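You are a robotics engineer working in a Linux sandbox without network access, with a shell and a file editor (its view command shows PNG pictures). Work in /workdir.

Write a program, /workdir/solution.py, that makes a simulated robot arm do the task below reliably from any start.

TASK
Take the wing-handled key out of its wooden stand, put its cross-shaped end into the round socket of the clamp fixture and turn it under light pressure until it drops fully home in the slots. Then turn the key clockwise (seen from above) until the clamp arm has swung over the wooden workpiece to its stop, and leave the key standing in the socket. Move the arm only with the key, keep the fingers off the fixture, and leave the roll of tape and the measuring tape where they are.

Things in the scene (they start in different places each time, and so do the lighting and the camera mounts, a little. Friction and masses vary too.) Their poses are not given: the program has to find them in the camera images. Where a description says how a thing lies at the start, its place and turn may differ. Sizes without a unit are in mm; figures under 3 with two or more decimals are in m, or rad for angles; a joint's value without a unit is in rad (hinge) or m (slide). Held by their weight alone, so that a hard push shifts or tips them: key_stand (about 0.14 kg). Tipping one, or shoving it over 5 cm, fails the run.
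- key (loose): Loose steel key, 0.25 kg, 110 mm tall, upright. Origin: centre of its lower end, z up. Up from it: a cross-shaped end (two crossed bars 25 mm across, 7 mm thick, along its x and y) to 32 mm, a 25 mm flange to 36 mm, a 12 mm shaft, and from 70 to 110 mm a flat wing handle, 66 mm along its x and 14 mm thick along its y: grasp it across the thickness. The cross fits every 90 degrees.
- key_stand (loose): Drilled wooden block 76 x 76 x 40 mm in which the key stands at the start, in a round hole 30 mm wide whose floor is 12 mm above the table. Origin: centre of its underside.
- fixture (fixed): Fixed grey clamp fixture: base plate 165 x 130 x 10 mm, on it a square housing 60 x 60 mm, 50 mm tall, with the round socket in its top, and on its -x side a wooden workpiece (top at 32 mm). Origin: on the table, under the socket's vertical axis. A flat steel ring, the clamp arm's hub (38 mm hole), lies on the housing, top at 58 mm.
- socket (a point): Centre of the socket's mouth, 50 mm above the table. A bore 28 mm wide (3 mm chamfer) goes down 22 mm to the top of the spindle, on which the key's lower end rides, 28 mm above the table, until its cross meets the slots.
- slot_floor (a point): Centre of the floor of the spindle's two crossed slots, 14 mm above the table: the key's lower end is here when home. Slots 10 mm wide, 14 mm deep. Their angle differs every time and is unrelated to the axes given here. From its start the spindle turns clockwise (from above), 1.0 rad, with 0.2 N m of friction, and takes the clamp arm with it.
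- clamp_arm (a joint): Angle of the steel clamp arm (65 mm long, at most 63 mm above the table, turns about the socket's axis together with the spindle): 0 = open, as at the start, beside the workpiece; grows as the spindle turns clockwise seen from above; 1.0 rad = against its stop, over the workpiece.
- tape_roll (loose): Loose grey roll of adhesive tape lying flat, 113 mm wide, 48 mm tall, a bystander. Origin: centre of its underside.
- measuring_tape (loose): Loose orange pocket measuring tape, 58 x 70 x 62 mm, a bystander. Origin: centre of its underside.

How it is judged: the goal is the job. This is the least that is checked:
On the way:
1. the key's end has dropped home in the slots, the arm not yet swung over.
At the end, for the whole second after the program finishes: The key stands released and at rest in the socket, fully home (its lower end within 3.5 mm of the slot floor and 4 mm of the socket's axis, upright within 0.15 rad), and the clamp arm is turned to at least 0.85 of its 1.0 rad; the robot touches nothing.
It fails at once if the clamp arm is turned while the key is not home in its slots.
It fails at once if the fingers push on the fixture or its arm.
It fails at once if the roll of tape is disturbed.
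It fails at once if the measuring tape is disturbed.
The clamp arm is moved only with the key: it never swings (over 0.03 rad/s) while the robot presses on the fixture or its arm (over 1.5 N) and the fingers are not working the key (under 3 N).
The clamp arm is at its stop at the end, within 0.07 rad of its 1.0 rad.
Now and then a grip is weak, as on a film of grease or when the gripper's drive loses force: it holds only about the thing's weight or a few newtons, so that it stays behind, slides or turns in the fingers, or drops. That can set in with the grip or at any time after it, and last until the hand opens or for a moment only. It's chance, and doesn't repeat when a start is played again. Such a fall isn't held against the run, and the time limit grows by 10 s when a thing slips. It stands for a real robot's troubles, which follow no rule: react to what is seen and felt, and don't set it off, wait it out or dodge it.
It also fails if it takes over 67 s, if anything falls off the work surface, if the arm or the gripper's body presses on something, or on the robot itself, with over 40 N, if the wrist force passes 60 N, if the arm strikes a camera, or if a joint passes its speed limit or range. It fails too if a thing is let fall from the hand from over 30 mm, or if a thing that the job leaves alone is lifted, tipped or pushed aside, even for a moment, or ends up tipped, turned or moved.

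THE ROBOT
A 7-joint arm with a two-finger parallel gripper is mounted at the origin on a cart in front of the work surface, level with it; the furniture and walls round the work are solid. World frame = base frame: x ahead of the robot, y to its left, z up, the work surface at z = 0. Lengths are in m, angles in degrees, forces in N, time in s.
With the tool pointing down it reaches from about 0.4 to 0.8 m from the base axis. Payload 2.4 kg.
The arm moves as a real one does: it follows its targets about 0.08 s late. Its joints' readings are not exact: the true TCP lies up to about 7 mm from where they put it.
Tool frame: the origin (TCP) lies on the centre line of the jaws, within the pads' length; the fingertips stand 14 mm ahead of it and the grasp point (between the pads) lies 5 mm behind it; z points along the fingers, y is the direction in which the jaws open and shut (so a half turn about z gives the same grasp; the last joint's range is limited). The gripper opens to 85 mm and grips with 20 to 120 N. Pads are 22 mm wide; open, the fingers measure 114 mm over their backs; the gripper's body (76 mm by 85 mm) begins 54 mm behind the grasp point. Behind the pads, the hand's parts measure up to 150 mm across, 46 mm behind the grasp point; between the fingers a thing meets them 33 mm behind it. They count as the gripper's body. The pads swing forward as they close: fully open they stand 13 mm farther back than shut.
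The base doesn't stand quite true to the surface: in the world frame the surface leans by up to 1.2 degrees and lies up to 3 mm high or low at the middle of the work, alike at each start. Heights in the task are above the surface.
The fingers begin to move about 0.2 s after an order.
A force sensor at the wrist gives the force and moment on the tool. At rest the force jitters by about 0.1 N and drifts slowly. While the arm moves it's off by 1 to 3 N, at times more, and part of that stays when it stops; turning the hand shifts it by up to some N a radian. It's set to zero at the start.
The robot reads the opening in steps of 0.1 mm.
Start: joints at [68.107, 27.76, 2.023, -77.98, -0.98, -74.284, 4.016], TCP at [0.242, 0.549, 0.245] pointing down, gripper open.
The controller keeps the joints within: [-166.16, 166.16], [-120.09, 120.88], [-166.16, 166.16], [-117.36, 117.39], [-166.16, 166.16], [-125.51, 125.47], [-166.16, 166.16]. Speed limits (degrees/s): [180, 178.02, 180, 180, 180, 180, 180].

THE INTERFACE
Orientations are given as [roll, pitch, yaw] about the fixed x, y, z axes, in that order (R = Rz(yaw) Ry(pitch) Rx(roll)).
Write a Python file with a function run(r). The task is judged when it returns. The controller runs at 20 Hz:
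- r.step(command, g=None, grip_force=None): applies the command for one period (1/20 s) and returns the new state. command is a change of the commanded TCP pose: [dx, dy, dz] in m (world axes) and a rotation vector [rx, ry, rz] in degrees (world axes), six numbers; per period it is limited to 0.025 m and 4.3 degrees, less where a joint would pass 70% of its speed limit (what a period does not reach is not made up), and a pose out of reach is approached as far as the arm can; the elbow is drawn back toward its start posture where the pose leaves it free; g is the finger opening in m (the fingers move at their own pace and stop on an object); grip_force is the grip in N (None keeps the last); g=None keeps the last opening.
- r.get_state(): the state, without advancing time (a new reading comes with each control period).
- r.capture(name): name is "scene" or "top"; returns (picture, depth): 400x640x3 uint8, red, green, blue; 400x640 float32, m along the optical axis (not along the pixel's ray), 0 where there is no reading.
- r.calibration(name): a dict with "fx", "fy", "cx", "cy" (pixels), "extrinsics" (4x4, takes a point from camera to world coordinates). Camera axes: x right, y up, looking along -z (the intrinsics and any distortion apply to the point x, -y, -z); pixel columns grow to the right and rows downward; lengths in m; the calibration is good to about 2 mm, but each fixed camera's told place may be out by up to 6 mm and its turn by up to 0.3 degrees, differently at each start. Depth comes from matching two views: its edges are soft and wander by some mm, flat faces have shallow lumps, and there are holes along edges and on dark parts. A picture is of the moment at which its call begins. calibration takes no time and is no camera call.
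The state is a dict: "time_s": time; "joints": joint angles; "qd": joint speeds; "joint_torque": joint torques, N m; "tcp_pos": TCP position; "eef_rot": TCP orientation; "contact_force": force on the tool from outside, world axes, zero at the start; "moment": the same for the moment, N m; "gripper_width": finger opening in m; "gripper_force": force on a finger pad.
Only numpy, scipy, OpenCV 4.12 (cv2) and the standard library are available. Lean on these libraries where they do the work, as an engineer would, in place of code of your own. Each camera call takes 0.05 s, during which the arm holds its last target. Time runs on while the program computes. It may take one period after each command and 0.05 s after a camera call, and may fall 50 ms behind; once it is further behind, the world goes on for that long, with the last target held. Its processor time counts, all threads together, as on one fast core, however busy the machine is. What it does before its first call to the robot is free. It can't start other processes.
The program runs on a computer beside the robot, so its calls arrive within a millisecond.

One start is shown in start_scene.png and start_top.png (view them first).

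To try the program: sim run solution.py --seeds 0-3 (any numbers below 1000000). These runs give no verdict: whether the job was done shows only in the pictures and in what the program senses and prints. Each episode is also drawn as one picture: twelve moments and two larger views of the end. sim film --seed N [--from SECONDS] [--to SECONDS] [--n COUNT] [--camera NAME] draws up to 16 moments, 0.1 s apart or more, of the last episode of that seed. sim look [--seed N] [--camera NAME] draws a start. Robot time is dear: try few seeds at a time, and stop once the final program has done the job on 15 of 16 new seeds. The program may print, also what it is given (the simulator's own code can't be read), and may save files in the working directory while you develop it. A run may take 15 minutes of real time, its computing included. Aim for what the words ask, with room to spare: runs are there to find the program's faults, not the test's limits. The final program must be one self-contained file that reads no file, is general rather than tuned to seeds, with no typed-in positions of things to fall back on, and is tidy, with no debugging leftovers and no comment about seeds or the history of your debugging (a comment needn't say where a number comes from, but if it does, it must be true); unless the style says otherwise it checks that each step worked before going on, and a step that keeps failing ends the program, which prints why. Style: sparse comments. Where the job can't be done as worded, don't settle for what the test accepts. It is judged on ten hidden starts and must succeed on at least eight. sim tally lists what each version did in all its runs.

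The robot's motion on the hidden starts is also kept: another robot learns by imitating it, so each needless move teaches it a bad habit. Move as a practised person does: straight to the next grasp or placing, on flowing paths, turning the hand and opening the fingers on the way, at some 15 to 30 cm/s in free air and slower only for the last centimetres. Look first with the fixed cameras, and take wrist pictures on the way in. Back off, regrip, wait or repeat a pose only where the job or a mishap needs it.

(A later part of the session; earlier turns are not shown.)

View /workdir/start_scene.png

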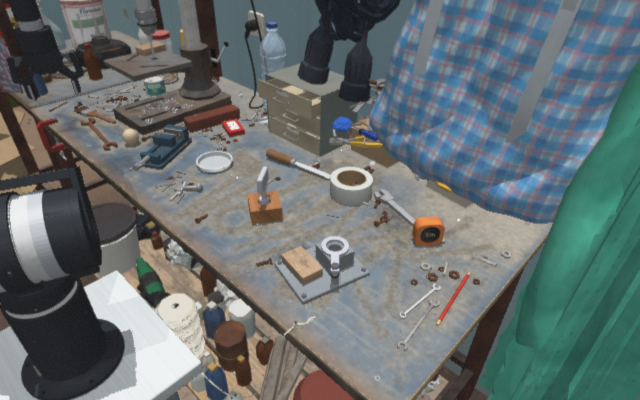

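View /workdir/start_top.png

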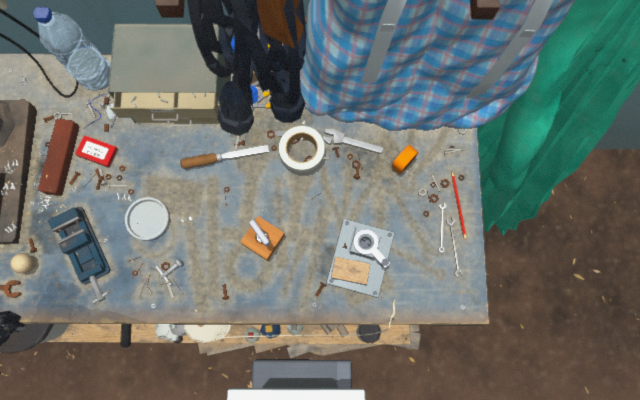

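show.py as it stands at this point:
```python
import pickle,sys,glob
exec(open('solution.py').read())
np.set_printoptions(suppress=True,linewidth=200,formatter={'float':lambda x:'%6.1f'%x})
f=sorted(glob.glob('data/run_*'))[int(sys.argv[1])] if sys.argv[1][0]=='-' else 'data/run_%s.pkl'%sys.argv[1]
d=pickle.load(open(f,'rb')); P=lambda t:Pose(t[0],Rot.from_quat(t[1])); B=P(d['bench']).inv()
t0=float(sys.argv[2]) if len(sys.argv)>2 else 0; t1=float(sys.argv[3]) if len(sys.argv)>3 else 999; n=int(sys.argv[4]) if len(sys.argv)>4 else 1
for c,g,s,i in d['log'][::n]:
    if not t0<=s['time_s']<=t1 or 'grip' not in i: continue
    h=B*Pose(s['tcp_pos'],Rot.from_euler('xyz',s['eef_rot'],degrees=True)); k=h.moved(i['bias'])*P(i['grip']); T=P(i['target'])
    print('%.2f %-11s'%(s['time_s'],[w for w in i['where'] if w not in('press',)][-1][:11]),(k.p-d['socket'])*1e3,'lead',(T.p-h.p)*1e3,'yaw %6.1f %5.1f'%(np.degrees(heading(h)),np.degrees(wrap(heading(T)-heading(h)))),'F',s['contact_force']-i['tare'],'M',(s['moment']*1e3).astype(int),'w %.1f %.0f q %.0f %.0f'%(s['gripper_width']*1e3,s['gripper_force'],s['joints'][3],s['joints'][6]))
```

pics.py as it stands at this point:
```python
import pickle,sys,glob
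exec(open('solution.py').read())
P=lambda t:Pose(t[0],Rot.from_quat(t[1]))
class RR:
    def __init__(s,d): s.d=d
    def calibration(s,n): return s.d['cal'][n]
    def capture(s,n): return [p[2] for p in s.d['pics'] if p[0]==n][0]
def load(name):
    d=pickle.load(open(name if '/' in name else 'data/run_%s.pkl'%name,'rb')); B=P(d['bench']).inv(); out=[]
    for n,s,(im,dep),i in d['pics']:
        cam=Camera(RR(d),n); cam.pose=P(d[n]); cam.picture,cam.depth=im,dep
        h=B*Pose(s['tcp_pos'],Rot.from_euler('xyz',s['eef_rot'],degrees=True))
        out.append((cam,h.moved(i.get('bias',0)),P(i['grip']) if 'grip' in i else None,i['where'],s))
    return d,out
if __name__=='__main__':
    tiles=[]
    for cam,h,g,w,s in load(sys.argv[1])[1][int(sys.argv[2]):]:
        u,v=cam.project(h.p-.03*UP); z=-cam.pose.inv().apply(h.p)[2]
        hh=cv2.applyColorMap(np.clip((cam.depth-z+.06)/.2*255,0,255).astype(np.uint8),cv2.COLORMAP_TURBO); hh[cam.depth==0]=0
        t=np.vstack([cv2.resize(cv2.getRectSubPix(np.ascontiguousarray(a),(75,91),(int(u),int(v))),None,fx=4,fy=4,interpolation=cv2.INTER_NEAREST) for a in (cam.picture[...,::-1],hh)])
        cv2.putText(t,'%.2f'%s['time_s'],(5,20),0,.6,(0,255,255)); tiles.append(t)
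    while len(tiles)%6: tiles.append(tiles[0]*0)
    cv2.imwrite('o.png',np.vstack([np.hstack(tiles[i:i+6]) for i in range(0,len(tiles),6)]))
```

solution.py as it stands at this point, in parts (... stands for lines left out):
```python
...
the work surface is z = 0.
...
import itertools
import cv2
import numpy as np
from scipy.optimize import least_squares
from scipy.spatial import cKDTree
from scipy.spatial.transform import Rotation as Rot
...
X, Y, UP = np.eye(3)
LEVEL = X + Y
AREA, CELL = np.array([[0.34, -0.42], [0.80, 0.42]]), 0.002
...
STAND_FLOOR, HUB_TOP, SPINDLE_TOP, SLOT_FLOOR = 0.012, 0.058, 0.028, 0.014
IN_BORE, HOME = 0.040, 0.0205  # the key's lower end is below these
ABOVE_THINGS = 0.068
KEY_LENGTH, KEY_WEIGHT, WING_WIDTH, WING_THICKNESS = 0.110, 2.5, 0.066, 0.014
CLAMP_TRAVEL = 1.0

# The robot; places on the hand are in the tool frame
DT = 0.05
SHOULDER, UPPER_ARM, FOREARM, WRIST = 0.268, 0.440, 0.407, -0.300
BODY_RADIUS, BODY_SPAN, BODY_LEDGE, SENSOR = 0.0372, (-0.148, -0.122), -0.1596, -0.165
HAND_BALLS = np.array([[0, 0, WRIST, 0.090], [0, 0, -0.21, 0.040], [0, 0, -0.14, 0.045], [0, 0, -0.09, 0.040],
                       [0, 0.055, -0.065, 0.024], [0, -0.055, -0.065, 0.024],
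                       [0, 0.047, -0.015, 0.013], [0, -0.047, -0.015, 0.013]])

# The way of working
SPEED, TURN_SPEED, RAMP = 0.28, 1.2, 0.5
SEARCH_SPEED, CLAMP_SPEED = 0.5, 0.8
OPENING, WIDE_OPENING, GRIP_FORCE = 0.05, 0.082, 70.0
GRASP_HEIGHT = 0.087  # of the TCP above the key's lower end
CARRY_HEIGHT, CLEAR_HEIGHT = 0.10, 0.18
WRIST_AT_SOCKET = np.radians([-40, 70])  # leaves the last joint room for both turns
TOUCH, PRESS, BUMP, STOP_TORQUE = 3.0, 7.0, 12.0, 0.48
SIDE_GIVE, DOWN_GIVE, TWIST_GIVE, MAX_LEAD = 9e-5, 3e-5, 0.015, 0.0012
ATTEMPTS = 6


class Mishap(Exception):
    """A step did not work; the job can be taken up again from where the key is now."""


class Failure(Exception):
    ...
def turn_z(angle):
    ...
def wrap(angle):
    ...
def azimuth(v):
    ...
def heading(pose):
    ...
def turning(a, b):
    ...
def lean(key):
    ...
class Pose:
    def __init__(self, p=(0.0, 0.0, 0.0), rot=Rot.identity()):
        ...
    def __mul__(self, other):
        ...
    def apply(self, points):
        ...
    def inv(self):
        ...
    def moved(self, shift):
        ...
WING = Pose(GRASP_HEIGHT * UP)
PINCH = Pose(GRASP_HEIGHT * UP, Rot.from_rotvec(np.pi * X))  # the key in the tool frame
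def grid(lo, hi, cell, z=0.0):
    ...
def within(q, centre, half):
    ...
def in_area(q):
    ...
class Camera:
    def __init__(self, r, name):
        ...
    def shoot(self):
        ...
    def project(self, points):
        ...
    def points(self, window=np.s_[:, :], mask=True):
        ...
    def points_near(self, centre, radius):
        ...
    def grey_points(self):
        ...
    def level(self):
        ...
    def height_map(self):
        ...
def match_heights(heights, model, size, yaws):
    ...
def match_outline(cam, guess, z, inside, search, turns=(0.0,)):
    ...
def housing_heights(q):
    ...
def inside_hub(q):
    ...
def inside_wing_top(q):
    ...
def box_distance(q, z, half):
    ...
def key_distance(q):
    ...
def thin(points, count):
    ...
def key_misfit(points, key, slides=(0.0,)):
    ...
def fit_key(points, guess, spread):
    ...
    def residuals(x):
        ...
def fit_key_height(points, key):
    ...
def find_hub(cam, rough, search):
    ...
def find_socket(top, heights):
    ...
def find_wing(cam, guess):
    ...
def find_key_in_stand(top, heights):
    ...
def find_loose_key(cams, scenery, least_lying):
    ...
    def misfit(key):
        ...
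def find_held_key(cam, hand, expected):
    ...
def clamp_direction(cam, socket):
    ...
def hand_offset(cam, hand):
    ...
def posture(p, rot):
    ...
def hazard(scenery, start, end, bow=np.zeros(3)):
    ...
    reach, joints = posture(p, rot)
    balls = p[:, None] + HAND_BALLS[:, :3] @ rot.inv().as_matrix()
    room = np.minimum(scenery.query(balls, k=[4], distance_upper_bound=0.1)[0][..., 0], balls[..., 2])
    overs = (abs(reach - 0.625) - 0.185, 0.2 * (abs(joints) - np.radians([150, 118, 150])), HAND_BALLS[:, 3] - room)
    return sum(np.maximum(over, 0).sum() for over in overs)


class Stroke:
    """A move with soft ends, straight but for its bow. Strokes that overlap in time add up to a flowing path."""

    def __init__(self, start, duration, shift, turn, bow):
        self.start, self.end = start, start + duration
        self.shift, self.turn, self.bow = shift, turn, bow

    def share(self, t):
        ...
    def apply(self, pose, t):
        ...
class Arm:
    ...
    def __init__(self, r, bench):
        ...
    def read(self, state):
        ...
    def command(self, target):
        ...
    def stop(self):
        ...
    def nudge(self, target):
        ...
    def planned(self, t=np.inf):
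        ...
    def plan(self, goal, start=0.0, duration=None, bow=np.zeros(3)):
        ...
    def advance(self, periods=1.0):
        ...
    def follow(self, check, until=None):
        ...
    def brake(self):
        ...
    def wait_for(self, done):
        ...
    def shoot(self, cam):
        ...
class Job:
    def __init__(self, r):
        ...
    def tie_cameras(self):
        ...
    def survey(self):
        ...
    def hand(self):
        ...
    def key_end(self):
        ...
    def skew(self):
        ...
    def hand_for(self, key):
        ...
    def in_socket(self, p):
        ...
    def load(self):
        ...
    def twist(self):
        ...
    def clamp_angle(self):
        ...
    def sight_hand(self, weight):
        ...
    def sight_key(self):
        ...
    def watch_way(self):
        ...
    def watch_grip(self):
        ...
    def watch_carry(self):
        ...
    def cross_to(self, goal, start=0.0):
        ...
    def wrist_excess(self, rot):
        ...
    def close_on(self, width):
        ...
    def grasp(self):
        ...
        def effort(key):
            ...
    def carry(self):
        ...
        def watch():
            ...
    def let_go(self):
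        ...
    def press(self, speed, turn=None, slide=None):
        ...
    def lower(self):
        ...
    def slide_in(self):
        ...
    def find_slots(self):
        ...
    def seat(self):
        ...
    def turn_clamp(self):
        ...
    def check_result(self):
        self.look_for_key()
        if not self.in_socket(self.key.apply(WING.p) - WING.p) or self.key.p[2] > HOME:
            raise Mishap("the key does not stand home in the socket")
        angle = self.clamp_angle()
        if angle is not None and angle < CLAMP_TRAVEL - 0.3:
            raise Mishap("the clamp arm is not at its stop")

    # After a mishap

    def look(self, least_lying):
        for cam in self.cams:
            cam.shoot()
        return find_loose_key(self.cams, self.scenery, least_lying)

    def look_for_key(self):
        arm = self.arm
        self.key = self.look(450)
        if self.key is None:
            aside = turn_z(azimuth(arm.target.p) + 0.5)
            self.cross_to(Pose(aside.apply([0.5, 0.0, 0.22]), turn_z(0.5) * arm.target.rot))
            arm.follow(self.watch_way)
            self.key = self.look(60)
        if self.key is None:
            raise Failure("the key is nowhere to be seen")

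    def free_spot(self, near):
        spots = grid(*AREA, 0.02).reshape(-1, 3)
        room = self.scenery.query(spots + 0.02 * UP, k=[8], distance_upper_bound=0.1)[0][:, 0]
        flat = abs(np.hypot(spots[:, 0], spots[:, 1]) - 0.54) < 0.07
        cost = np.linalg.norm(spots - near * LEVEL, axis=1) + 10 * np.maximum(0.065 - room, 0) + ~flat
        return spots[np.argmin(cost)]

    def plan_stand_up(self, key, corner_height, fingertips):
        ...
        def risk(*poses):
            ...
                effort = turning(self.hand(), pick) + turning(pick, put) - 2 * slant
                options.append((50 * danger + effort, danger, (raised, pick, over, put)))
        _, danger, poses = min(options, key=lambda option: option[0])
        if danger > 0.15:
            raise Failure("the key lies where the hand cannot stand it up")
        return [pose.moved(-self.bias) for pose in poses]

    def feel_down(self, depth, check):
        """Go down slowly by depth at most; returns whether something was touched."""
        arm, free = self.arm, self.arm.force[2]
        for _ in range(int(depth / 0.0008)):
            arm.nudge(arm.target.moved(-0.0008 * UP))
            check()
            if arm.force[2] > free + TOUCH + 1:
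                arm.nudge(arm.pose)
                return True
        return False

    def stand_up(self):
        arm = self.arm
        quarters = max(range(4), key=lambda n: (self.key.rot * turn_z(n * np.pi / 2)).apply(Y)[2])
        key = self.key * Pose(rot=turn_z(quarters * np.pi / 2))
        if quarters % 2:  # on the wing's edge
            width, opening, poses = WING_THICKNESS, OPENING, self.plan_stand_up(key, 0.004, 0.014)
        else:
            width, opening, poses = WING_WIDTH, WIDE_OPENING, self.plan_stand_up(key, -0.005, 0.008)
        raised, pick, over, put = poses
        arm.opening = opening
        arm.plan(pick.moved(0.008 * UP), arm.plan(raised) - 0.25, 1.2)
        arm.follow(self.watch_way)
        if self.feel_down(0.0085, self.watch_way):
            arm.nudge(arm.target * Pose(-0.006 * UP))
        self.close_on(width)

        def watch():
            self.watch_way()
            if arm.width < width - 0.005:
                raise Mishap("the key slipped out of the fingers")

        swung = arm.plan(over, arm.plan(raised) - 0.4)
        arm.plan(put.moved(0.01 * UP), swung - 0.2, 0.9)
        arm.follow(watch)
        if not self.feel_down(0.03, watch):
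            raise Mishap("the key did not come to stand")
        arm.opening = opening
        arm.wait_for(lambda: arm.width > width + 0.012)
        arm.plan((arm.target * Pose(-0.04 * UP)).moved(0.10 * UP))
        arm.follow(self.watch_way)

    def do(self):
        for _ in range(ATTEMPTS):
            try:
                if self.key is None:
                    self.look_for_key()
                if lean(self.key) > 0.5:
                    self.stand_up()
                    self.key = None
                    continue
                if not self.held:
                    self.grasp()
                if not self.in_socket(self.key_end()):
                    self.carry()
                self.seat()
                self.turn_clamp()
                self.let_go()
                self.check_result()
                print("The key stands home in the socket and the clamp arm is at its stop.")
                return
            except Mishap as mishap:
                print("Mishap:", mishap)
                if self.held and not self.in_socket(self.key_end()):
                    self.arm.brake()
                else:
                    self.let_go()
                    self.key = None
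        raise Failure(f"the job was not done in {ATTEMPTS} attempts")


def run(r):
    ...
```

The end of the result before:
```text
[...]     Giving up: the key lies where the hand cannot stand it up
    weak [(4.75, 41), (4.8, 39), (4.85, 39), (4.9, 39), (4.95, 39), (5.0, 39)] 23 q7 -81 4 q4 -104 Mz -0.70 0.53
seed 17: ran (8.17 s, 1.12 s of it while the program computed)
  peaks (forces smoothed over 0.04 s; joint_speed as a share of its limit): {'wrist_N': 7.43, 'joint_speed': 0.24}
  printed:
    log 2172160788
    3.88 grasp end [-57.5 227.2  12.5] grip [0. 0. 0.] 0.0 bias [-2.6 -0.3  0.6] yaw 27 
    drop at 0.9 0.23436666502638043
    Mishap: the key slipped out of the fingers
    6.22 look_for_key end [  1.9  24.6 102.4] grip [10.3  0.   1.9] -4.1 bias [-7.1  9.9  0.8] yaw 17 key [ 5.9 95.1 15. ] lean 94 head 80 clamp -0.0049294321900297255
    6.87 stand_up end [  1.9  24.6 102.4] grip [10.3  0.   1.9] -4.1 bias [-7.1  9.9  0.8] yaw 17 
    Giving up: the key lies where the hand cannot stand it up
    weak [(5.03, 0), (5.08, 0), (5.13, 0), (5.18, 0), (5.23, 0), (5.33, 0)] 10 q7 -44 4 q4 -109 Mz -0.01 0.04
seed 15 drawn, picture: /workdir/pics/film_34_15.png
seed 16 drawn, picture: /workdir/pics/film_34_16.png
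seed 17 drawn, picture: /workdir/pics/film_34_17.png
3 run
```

```bash
cd /workdir; python3 t6.py data/run_2172160770.pkl data/run_2172160788.pkl;  python3 show.py 2172160770 8.4 9.2 | cut -c1-38,72-190; python3 show.py 2172160770 11.6 12.3 | cut -c1-38,72-190
```

View /workdir/o.png

View /workdir/pics/film_34_16.png

```text
data/run_2172160770.pkl [574. 148.   0.]
883 [509.2 -42.2   7.1] [595.7  71.3  28.7] 75.53676479813777
   [ -57.9 -185.7   15. ] 93.45133091373926 149.90060514267265
916 [507.5 -42.4   7. ] [596.   76.4  29.8] 66.25517395586414
   [ -56.4 -186.2   13.6] 92.63309531447923 149.97918414616336
912 [510.2 -43.2   7. ] [593.4  71.3  29.2] 78.63459756709075
   [ -57.4 -186.1   14.6] 93.27310750732532 148.35725767210198
data/run_2172160788.pkl [ 501. -226.    0.]
791 [ 504.4 -180.9    7.2] [ 619.9 -114.4   27.7] 54.12756767952111
   [ 5.9 95.1 15. ] 94.34083688757534 79.84464280970793
8.44 stand_up    [ -44.3 -165.4   86.6   59.3   0.2 F [  -0.3    0.1    4.2] M [ 362 -225  -24] w 82.0 0 q -65 -35
8.49 stand_up    [ -44.1 -165.8   79.4   59.2   0.3 F [  -0.6    0.1    3.6] M [ 339 -222    5] w 82.0 0 q -66 -34
8.54 stand_up    [ -44.5 -166.0   70.6   59.2   0.3 F [  -0.3   -0.3    4.1] M [ 350 -232   -9] w 82.0 0 q -66 -34
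8.59 stand_up    [ -44.9 -166.1   60.9   59.3   0.2 F [  -0.2    0.1    4.0] M [ 374 -223   -8] w 82.0 0 q -66 -34
8.64 stand_up    [ -45.3 -166.0   50.7   59.4   0.1 F [   0.3   -0.1    3.3] M [ 394 -237   -6] w 82.0 0 q -66 -33
8.69 stand_up    [ -45.6 -165.7   40.5   59.5   0.0 F [   0.7   -0.1    2.6] M [ 383 -232  -25] w 82.0 0 q -66 -33
8.74 stand_up    [ -45.8 -165.6   30.5   59.5  -0.0 F [   0.5   -0.2    2.6] M [ 393 -221    0] w 82.0 0 q -66 -32
8.79 stand_up    [ -45.9 -165.5   20.7   59.5  -0.0 F [   0.2   -0.3    2.8] M [ 416 -241  -15] w 82.0 0 q -66 -32
8.84 stand_up    [ -45.9 -165.5   11.1   59.5  -0.0 F [   0.3   -0.3    2.9] M [ 378 -234    4] w 82.0 0 q -66 -32
8.89 stand_up    [ -46.0 -165.6    1.8   59.5  -0.0 F [   0.3   -0.6    3.3] M [ 393 -246   10] w 82.0 0 q -66 -31
8.94 stand_up    [ -46.3 -165.8   -6.9   59.6  -0.1 F [   0.1    0.2    2.9] M [ 401 -253   -3] w 82.0 0 q -66 -31
8.99 stand_up    [ -47.2 -166.5  -13.1   59.8  -0.3 F [   9.0    9.3   43.8] M [-1138  2737  -343] w 82.1 0 q -66 -31
9.04 watch_way   [ -48.1 -169.0  -12.7   59.9  -0.1 F [   0.2   -6.0   34.8] M [-2085  2716   522] w 82.1 0 q -66 -31
9.09 let_go      [ -47.9 -169.4  -13.4   59.7   0.1 F [  -0.1   -5.6    9.9] M [-583  397  530] w 82.0 0 q -66 -31
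9.14 let_go      [ -47.1 -168.2  -13.8   59.7   0.2 F [   2.1   -2.0    5.7] M [  32 -236  327] w 82.0 0 q -66 -31
9.19 let_go      [ -47.0 -167.5  -13.6   59.7   0.1 F [  -0.2    0.1    3.9] M [ 372 -220    0] w 82.0 0 q -66 -31
11.63 stand_up    [ -47.2 -163.1   52.w   64.1  -0.0 F [  -0.6   -0.5    2.7] M [ 367 -268   -9] w 82.0 0 q -64 -37
11.68 stand_up    [ -47.4 -163.2   42.w   64.1  -0.1 F [  -0.1    0.2    2.7] M [ 389 -259   -3] w 82.0 0 q -64 -37
11.73 stand_up    [ -47.5 -163.2   32.w   64.2  -0.1 F [   0.4   -0.5    2.9] M [ 351 -260    4] w 82.0 0 q -64 -36
11.78 stand_up    [ -47.5 -163.3   22.w   64.2  -0.1 F [   0.2    0.1    2.9] M [ 362 -265   -9] w 82.0 0 q -64 -36
11.83 stand_up    [ -47.5 -163.3   13.w   64.1  -0.1 F [   0.3   -0.2    3.6] M [ 354 -242  -10] w 82.0 0 q -64 -36
11.88 stand_up    [ -47.5 -163.4    4.w   64.1  -0.1 F [   0.4    0.7    3.6] M [ 377 -259   -8] w 82.0 0 q -64 -35
11.93 stand_up    [ -47.7 -163.5   -4.w   64.2  -0.1 F [   0.1    1.0    3.1] M [ 384 -268    1] w 82.0 0 q -64 -35
11.98 stand_up    [ -48.1 -163.6  -13.w   64.2  -0.1 F [  -0.4    0.3    2.7] M [ 382 -266  -13] w 82.0 0 q -64 -35
12.03 stand_up    [ -48.6 -163.8  -19.w   64.2  -0.2 F [  -0.1    0.4    3.1] M [ 367 -239   17] w 82.0 0 q -64 -34
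12.08 stand_up    [ -49.3 -164.5  -22.w   64.5  -0.4 F [   8.0    9.5   41.0] M [-643 2980 -620] w 82.1 11 q -64 -34
12.13 watch_way   [ -49.4 -164.7  -22.w   64.5  -0.0 F [   2.1    7.6   36.1] M [-605 3074 -701] w 82.1 11 q -64 -34
12.18 let_go      [ -49.2 -164.5  -21.w   64.4   0.1 F [  -1.1    3.8   18.2] M [ -80 1375 -416] w 82.1 6 q -64 -34
12.23 let_go      [ -49.0 -164.4  -21.w   64.4   0.1 F [   0.3    2.3   11.9] M [  98  573 -215] w 82.1 4 q -64 -34
12.28 let_go      [ -48.9 -164.3  -20.w   64.4   0.1 F [   1.0    1.9    9.0] M [ 244  226 -131] w 82.1 3 q -64 -34
```

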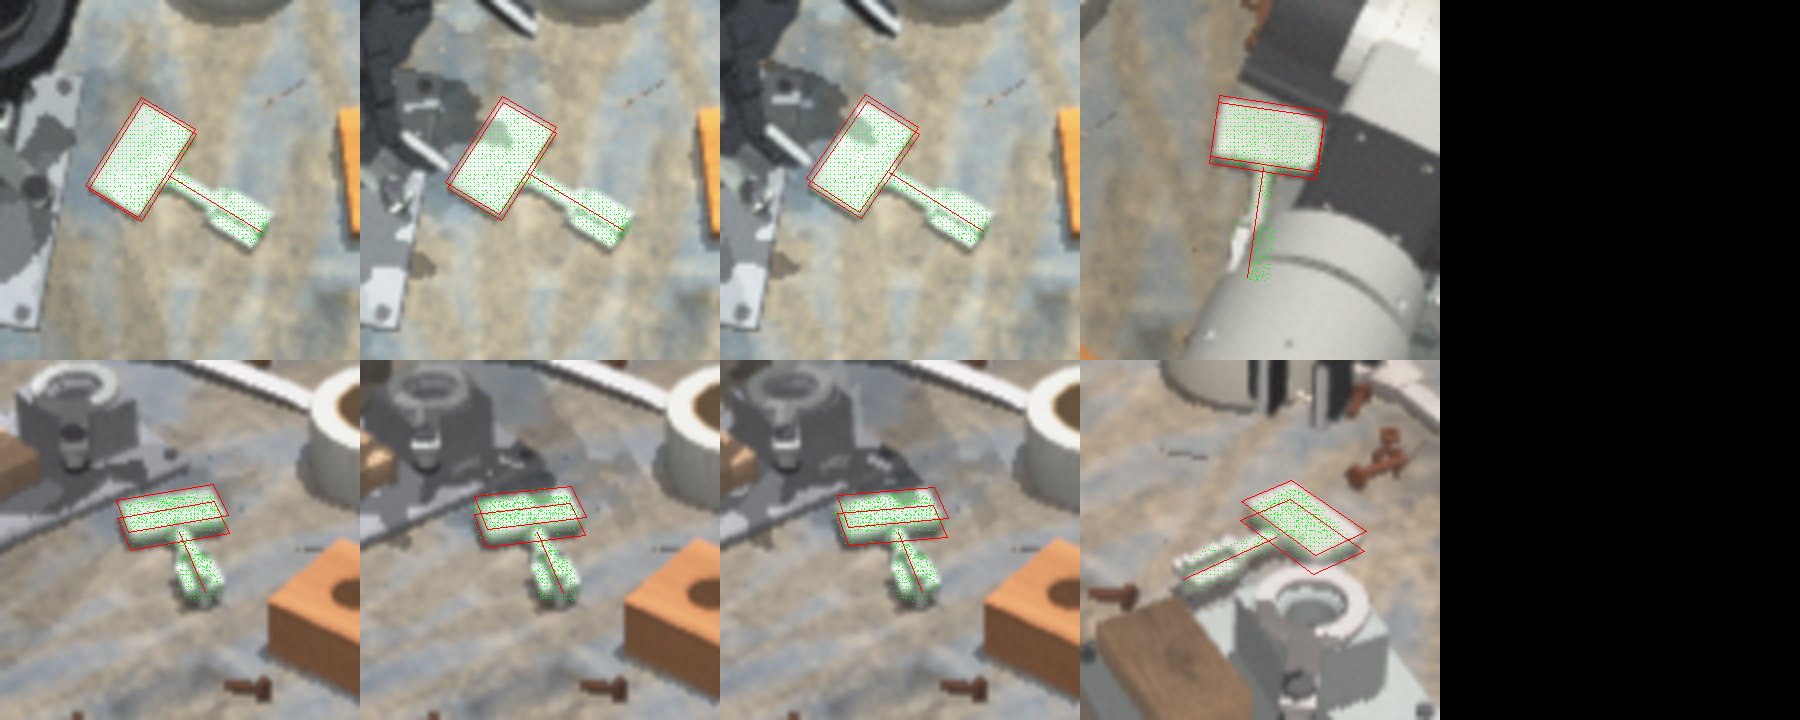

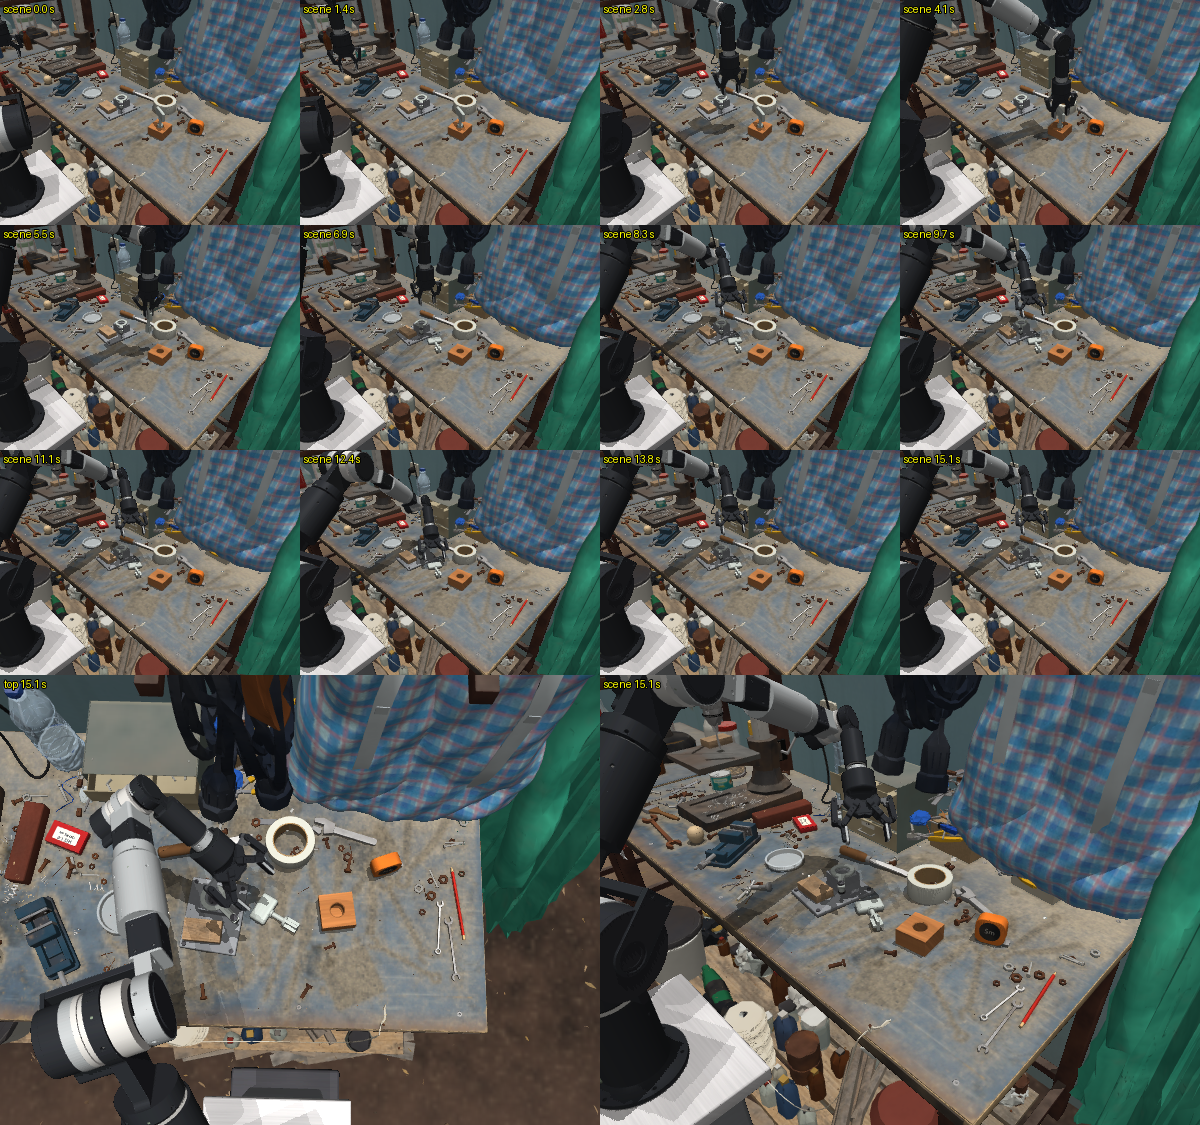

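```bash
cd /workdir; python3 - <<'E'
s=open('solution.py').read()
a=s.index("HAND_BALLS ="); b=s.index("# The way of working")
s=s[:a]+'''HAND_BALLS = np.array([[0, side * y, z, radius] for side in (1, -1) for y, z, radius in (
    (0.0, WRIST, 0.090), (0.0, -0.21, 0.040), (0.0, -0.14, 0.045), (0.02, -0.10, 0.035), (0.02, -0.06, 0.028),
    (0.052, -0.08, 0.025), (0.056, -0.05, 0.024), (0.047, -0.022, 0.015), (0.047, -0.008, 0.011))])

'''+s[b:]
a=s.index("    def free_spot"); b=s.index("    def feel_down")
s=s[:a]+'''    def free_spot(self, near, room):
        spots = grid(*AREA, 0.02).reshape(-1, 3)
        free = self.scenery.query(spots + 0.035 * UP, k=[30], distance_upper_bound=room)[0][:, 0]
        handy = (abs(np.hypot(spots[:, 0], spots[:, 1]) - 0.53) < 0.06) & (spots[:, 0] > AREA[0, 0] + room)
        cost = np.linalg.norm(spots - near * LEVEL, axis=1) + 20 * np.maximum(room - free, 0) + ~handy
        return spots[np.argmin(cost)]

    def plan_shift(self, key, holds, places):
        """The handiest safe way to bring a lying key to one of the places, as hand poses; None if there is none."""
        def danger(*poses):
            return sum(hazard(self.scenery, a, b) for a, b in zip(poses, poses[1:]))

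        options = []
        for hold in holds:
            pick = key * hold
            raised = Pose(pick.p * LEVEL + 0.16 * UP, pick.rot)
            way_in = danger(self.hand(), raised, pick)
            for place in places if way_in < TOLERATED else ():
                put = place * hold
                over = Pose(put.p * LEVEL + 0.165 * UP, put.rot)
                risk = way_in + danger(raised, over, put)
                if risk < TOLERATED:
                    effort = turning(self.hand(), pick) + turning(pick, put) + 2 * put.rot.apply(UP)[2]
                    options.append((100 * risk + effort, [pose.moved(-self.bias) for pose in (raised, pick, over, put)]))
        return min(options, key=lambda option: option[0])[1] if options else None

    def plan_rescue(self, key, on_edge):
        """Stand the key up, or else lay it where a slanted hand has room to do so."""
        def holds(*slants):
            return [slanted_hold(np.radians(slant), on_edge) * Pose(rot=turn_z(half))
                    for slant in slants for half in (0.0, np.pi)]

        turns = [turn_z(yaw) for yaw in np.arange(12) * np.pi / 6]
        spot = self.free_spot(key.p, 0.075)
        poses = self.plan_shift(key, holds(45, 30, 20), [Pose(spot, turn) for turn in turns])
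        if poses is None:
            spot = self.free_spot(key.p, 0.11) + (0.033 if on_edge else 0.0125) * UP
            lying = [Pose(spot, turn * Rot.from_rotvec(np.pi / 2 * X)) * Pose(-0.06 * UP) for turn in turns]
            roomy = [place for place in lying if any(
                hazard(self.scenery, (place * hold).moved(0.1 * UP), place * hold) == 0 for hold in holds(40))]
            poses = self.plan_shift(key, holds(0, -20, 20), roomy)
        if poses is None:
            raise Failure("the key lies where the hand cannot take it")
        return poses

'''+s[b:]
a=s.index("    def stand_up"); b=s.index("    def do(")
s=s[:a]+'''    def rescue(self):
        arm = self.arm
        quarters = max(range(4), key=lambda n: (self.key.rot * turn_z(n * np.pi / 2)).apply(Y)[2])
        on_edge = quarters % 2 == 1
        raised, pick, over, put = self.plan_rescue(self.key * Pose(rot=turn_z(quarters * np.pi / 2)), on_edge)
        arm.opening = opening = OPENING if on_edge else WIDE_OPENING
        arm.plan(pick.moved(0.008 * UP), arm.plan(raised) - 0.25, 1.6)
        arm.follow(self.watch_way)
        if self.feel_down(0.0085, self.watch_way):
            arm.nudge(arm.target * Pose(-0.006 * UP))
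        self.close_on(WING_THICKNESS if on_edge else WING_WIDTH - 0.002)
        width = arm.width

        def watch():
            self.watch_way()
            if arm.width < width - 0.006:
                raise Mishap("the key slipped out of the fingers")

        swung = arm.plan(over, arm.plan(raised) - 0.4)
        arm.plan(put.moved(0.01 * UP), swung - 0.2, 1.2)
        arm.follow(watch)
        if not self.feel_down(0.03, watch):
            raise Mishap("the key did not come down on the bench")
        arm.opening = opening
        arm.wait_for(lambda: arm.width > width + 0.012)
        clear = arm.target * Pose(-0.04 * UP)
        arm.plan(Pose(clear.p * LEVEL + (CLEAR_HEIGHT + 0.03) * UP, clear.rot))
        arm.follow(self.watch_way)

'''+s[b:]
s=s.replace("self.stand_up()","self.rescue()")
s=s.replace('''class Stroke:''','''def slanted_hold(slant, on_edge):
    """The hand's pose on the wing of a lying key, in a frame of the key whose y points up."""
    height, fingertips = (0.004, 0.014) if on_edge else (-0.005, 0.008)
    along, across = np.array([[0, -np.cos(slant), -np.sin(slant)], [0, -np.sin(slant), np.cos(slant)]])
    side = 1 if slant >= 0 else -1
    lowest_corner = np.array([0, height, 0.09 + side * 0.011 * np.cos(2 * slant)])
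    return Pose(lowest_corner - fingertips * along - side * 0.011 * across,
                Rot.from_matrix(np.c_[np.cross(X, along), X, along]))


class Stroke:''')
s=s.replace("ATTEMPTS = 6","TOLERATED = 0.02  # hazard of a move\nATTEMPTS = 8")
s=s.replace('''        for cam in self.cams:
            cam.shoot()
        return find_loose''','''        for cam in self.cams:
            cam.shoot()
        self.sight_hand(1.0)
        return find_loose''')
open('solution.py','w').write(s)
E
sed -i "s/'stand_up'/'rescue'/" mkdev.py
cat > t7.py <<'E'
from pics import *
import time
np.set_printoptions(suppress=True,linewidth=220,precision=1)
class R(RR):
    def get_state(s): return s.d['pics'][0][1]
for f in sys.argv[1:]:
    d,ps=load(f); j=Job(R(d))
    L=[p for p in ps if 'look_for_key' in p[3]]
    for a,b in zip(L[::2],L[1::2]):
        k=find_loose_key([a[0],b[0]],j.scenery,450)
        if k is None or lean(k)<.5: continue
        j.arm.read(b[4]); q=max(range(4), key=lambda n: (k.rot * turn_z(n * np.pi / 2)).apply(Y)[2]); t=time.process_time()
        try:
            ra,pick,over,put=j.plan_rescue(k*Pose(rot=turn_z(q*np.pi/2)),q%2==1)
            print(f,k.apply(WING.p)*1e3,'axis',np.degrees(azimuth(k.rot.apply(UP))).round(),q%2,'pick tilt',(180-np.degrees(lean(pick))).round(),'put',put.p*1e3,(180-np.degrees(lean(put))).round(),'%.2f'%(time.process_time()-t))
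        except Failure as e: print(f,e)
E
python3 t7.py data/run_* old/run_21687*
```

```text
data/run_2172160744.pkl [494.4 -73.4   8. ] axis -86.0 0 pick tilt 33.0 put [520.   67.4  90. ] 60.0 1.14
data/run_2172160770.pkl [559.7  37.4   9.7] axis 60.0 0 pick tilt 3.0 put [540.   10.   15.5] 0.0 0.25
data/run_2172160770.pkl [560.9  37.2   9.6] axis 60.0 0 pick tilt 18.0 put [540.    9.2  18.8] 20.0 0.25
data/run_2172160770.pkl the key lies where the hand cannot take it
data/run_2172160788.pkl [ 592.3 -146.4    8.4] axis -10.0 0 pick tilt 5.0 put [ 560.  -110.    15.5] 0.0 0.79
old/run_2168768272.pkl [488.3  52.5   8.2] axis 119.0 0 pick tilt 35.0 put [520.  -27.4  90. ] 60.0 0.57
old/run_2168770004.pkl [577.7  20.2   7.4] axis 96.0 0 pick tilt 35.0 put [580.  -67.4  90. ] 60.0 0.69
```

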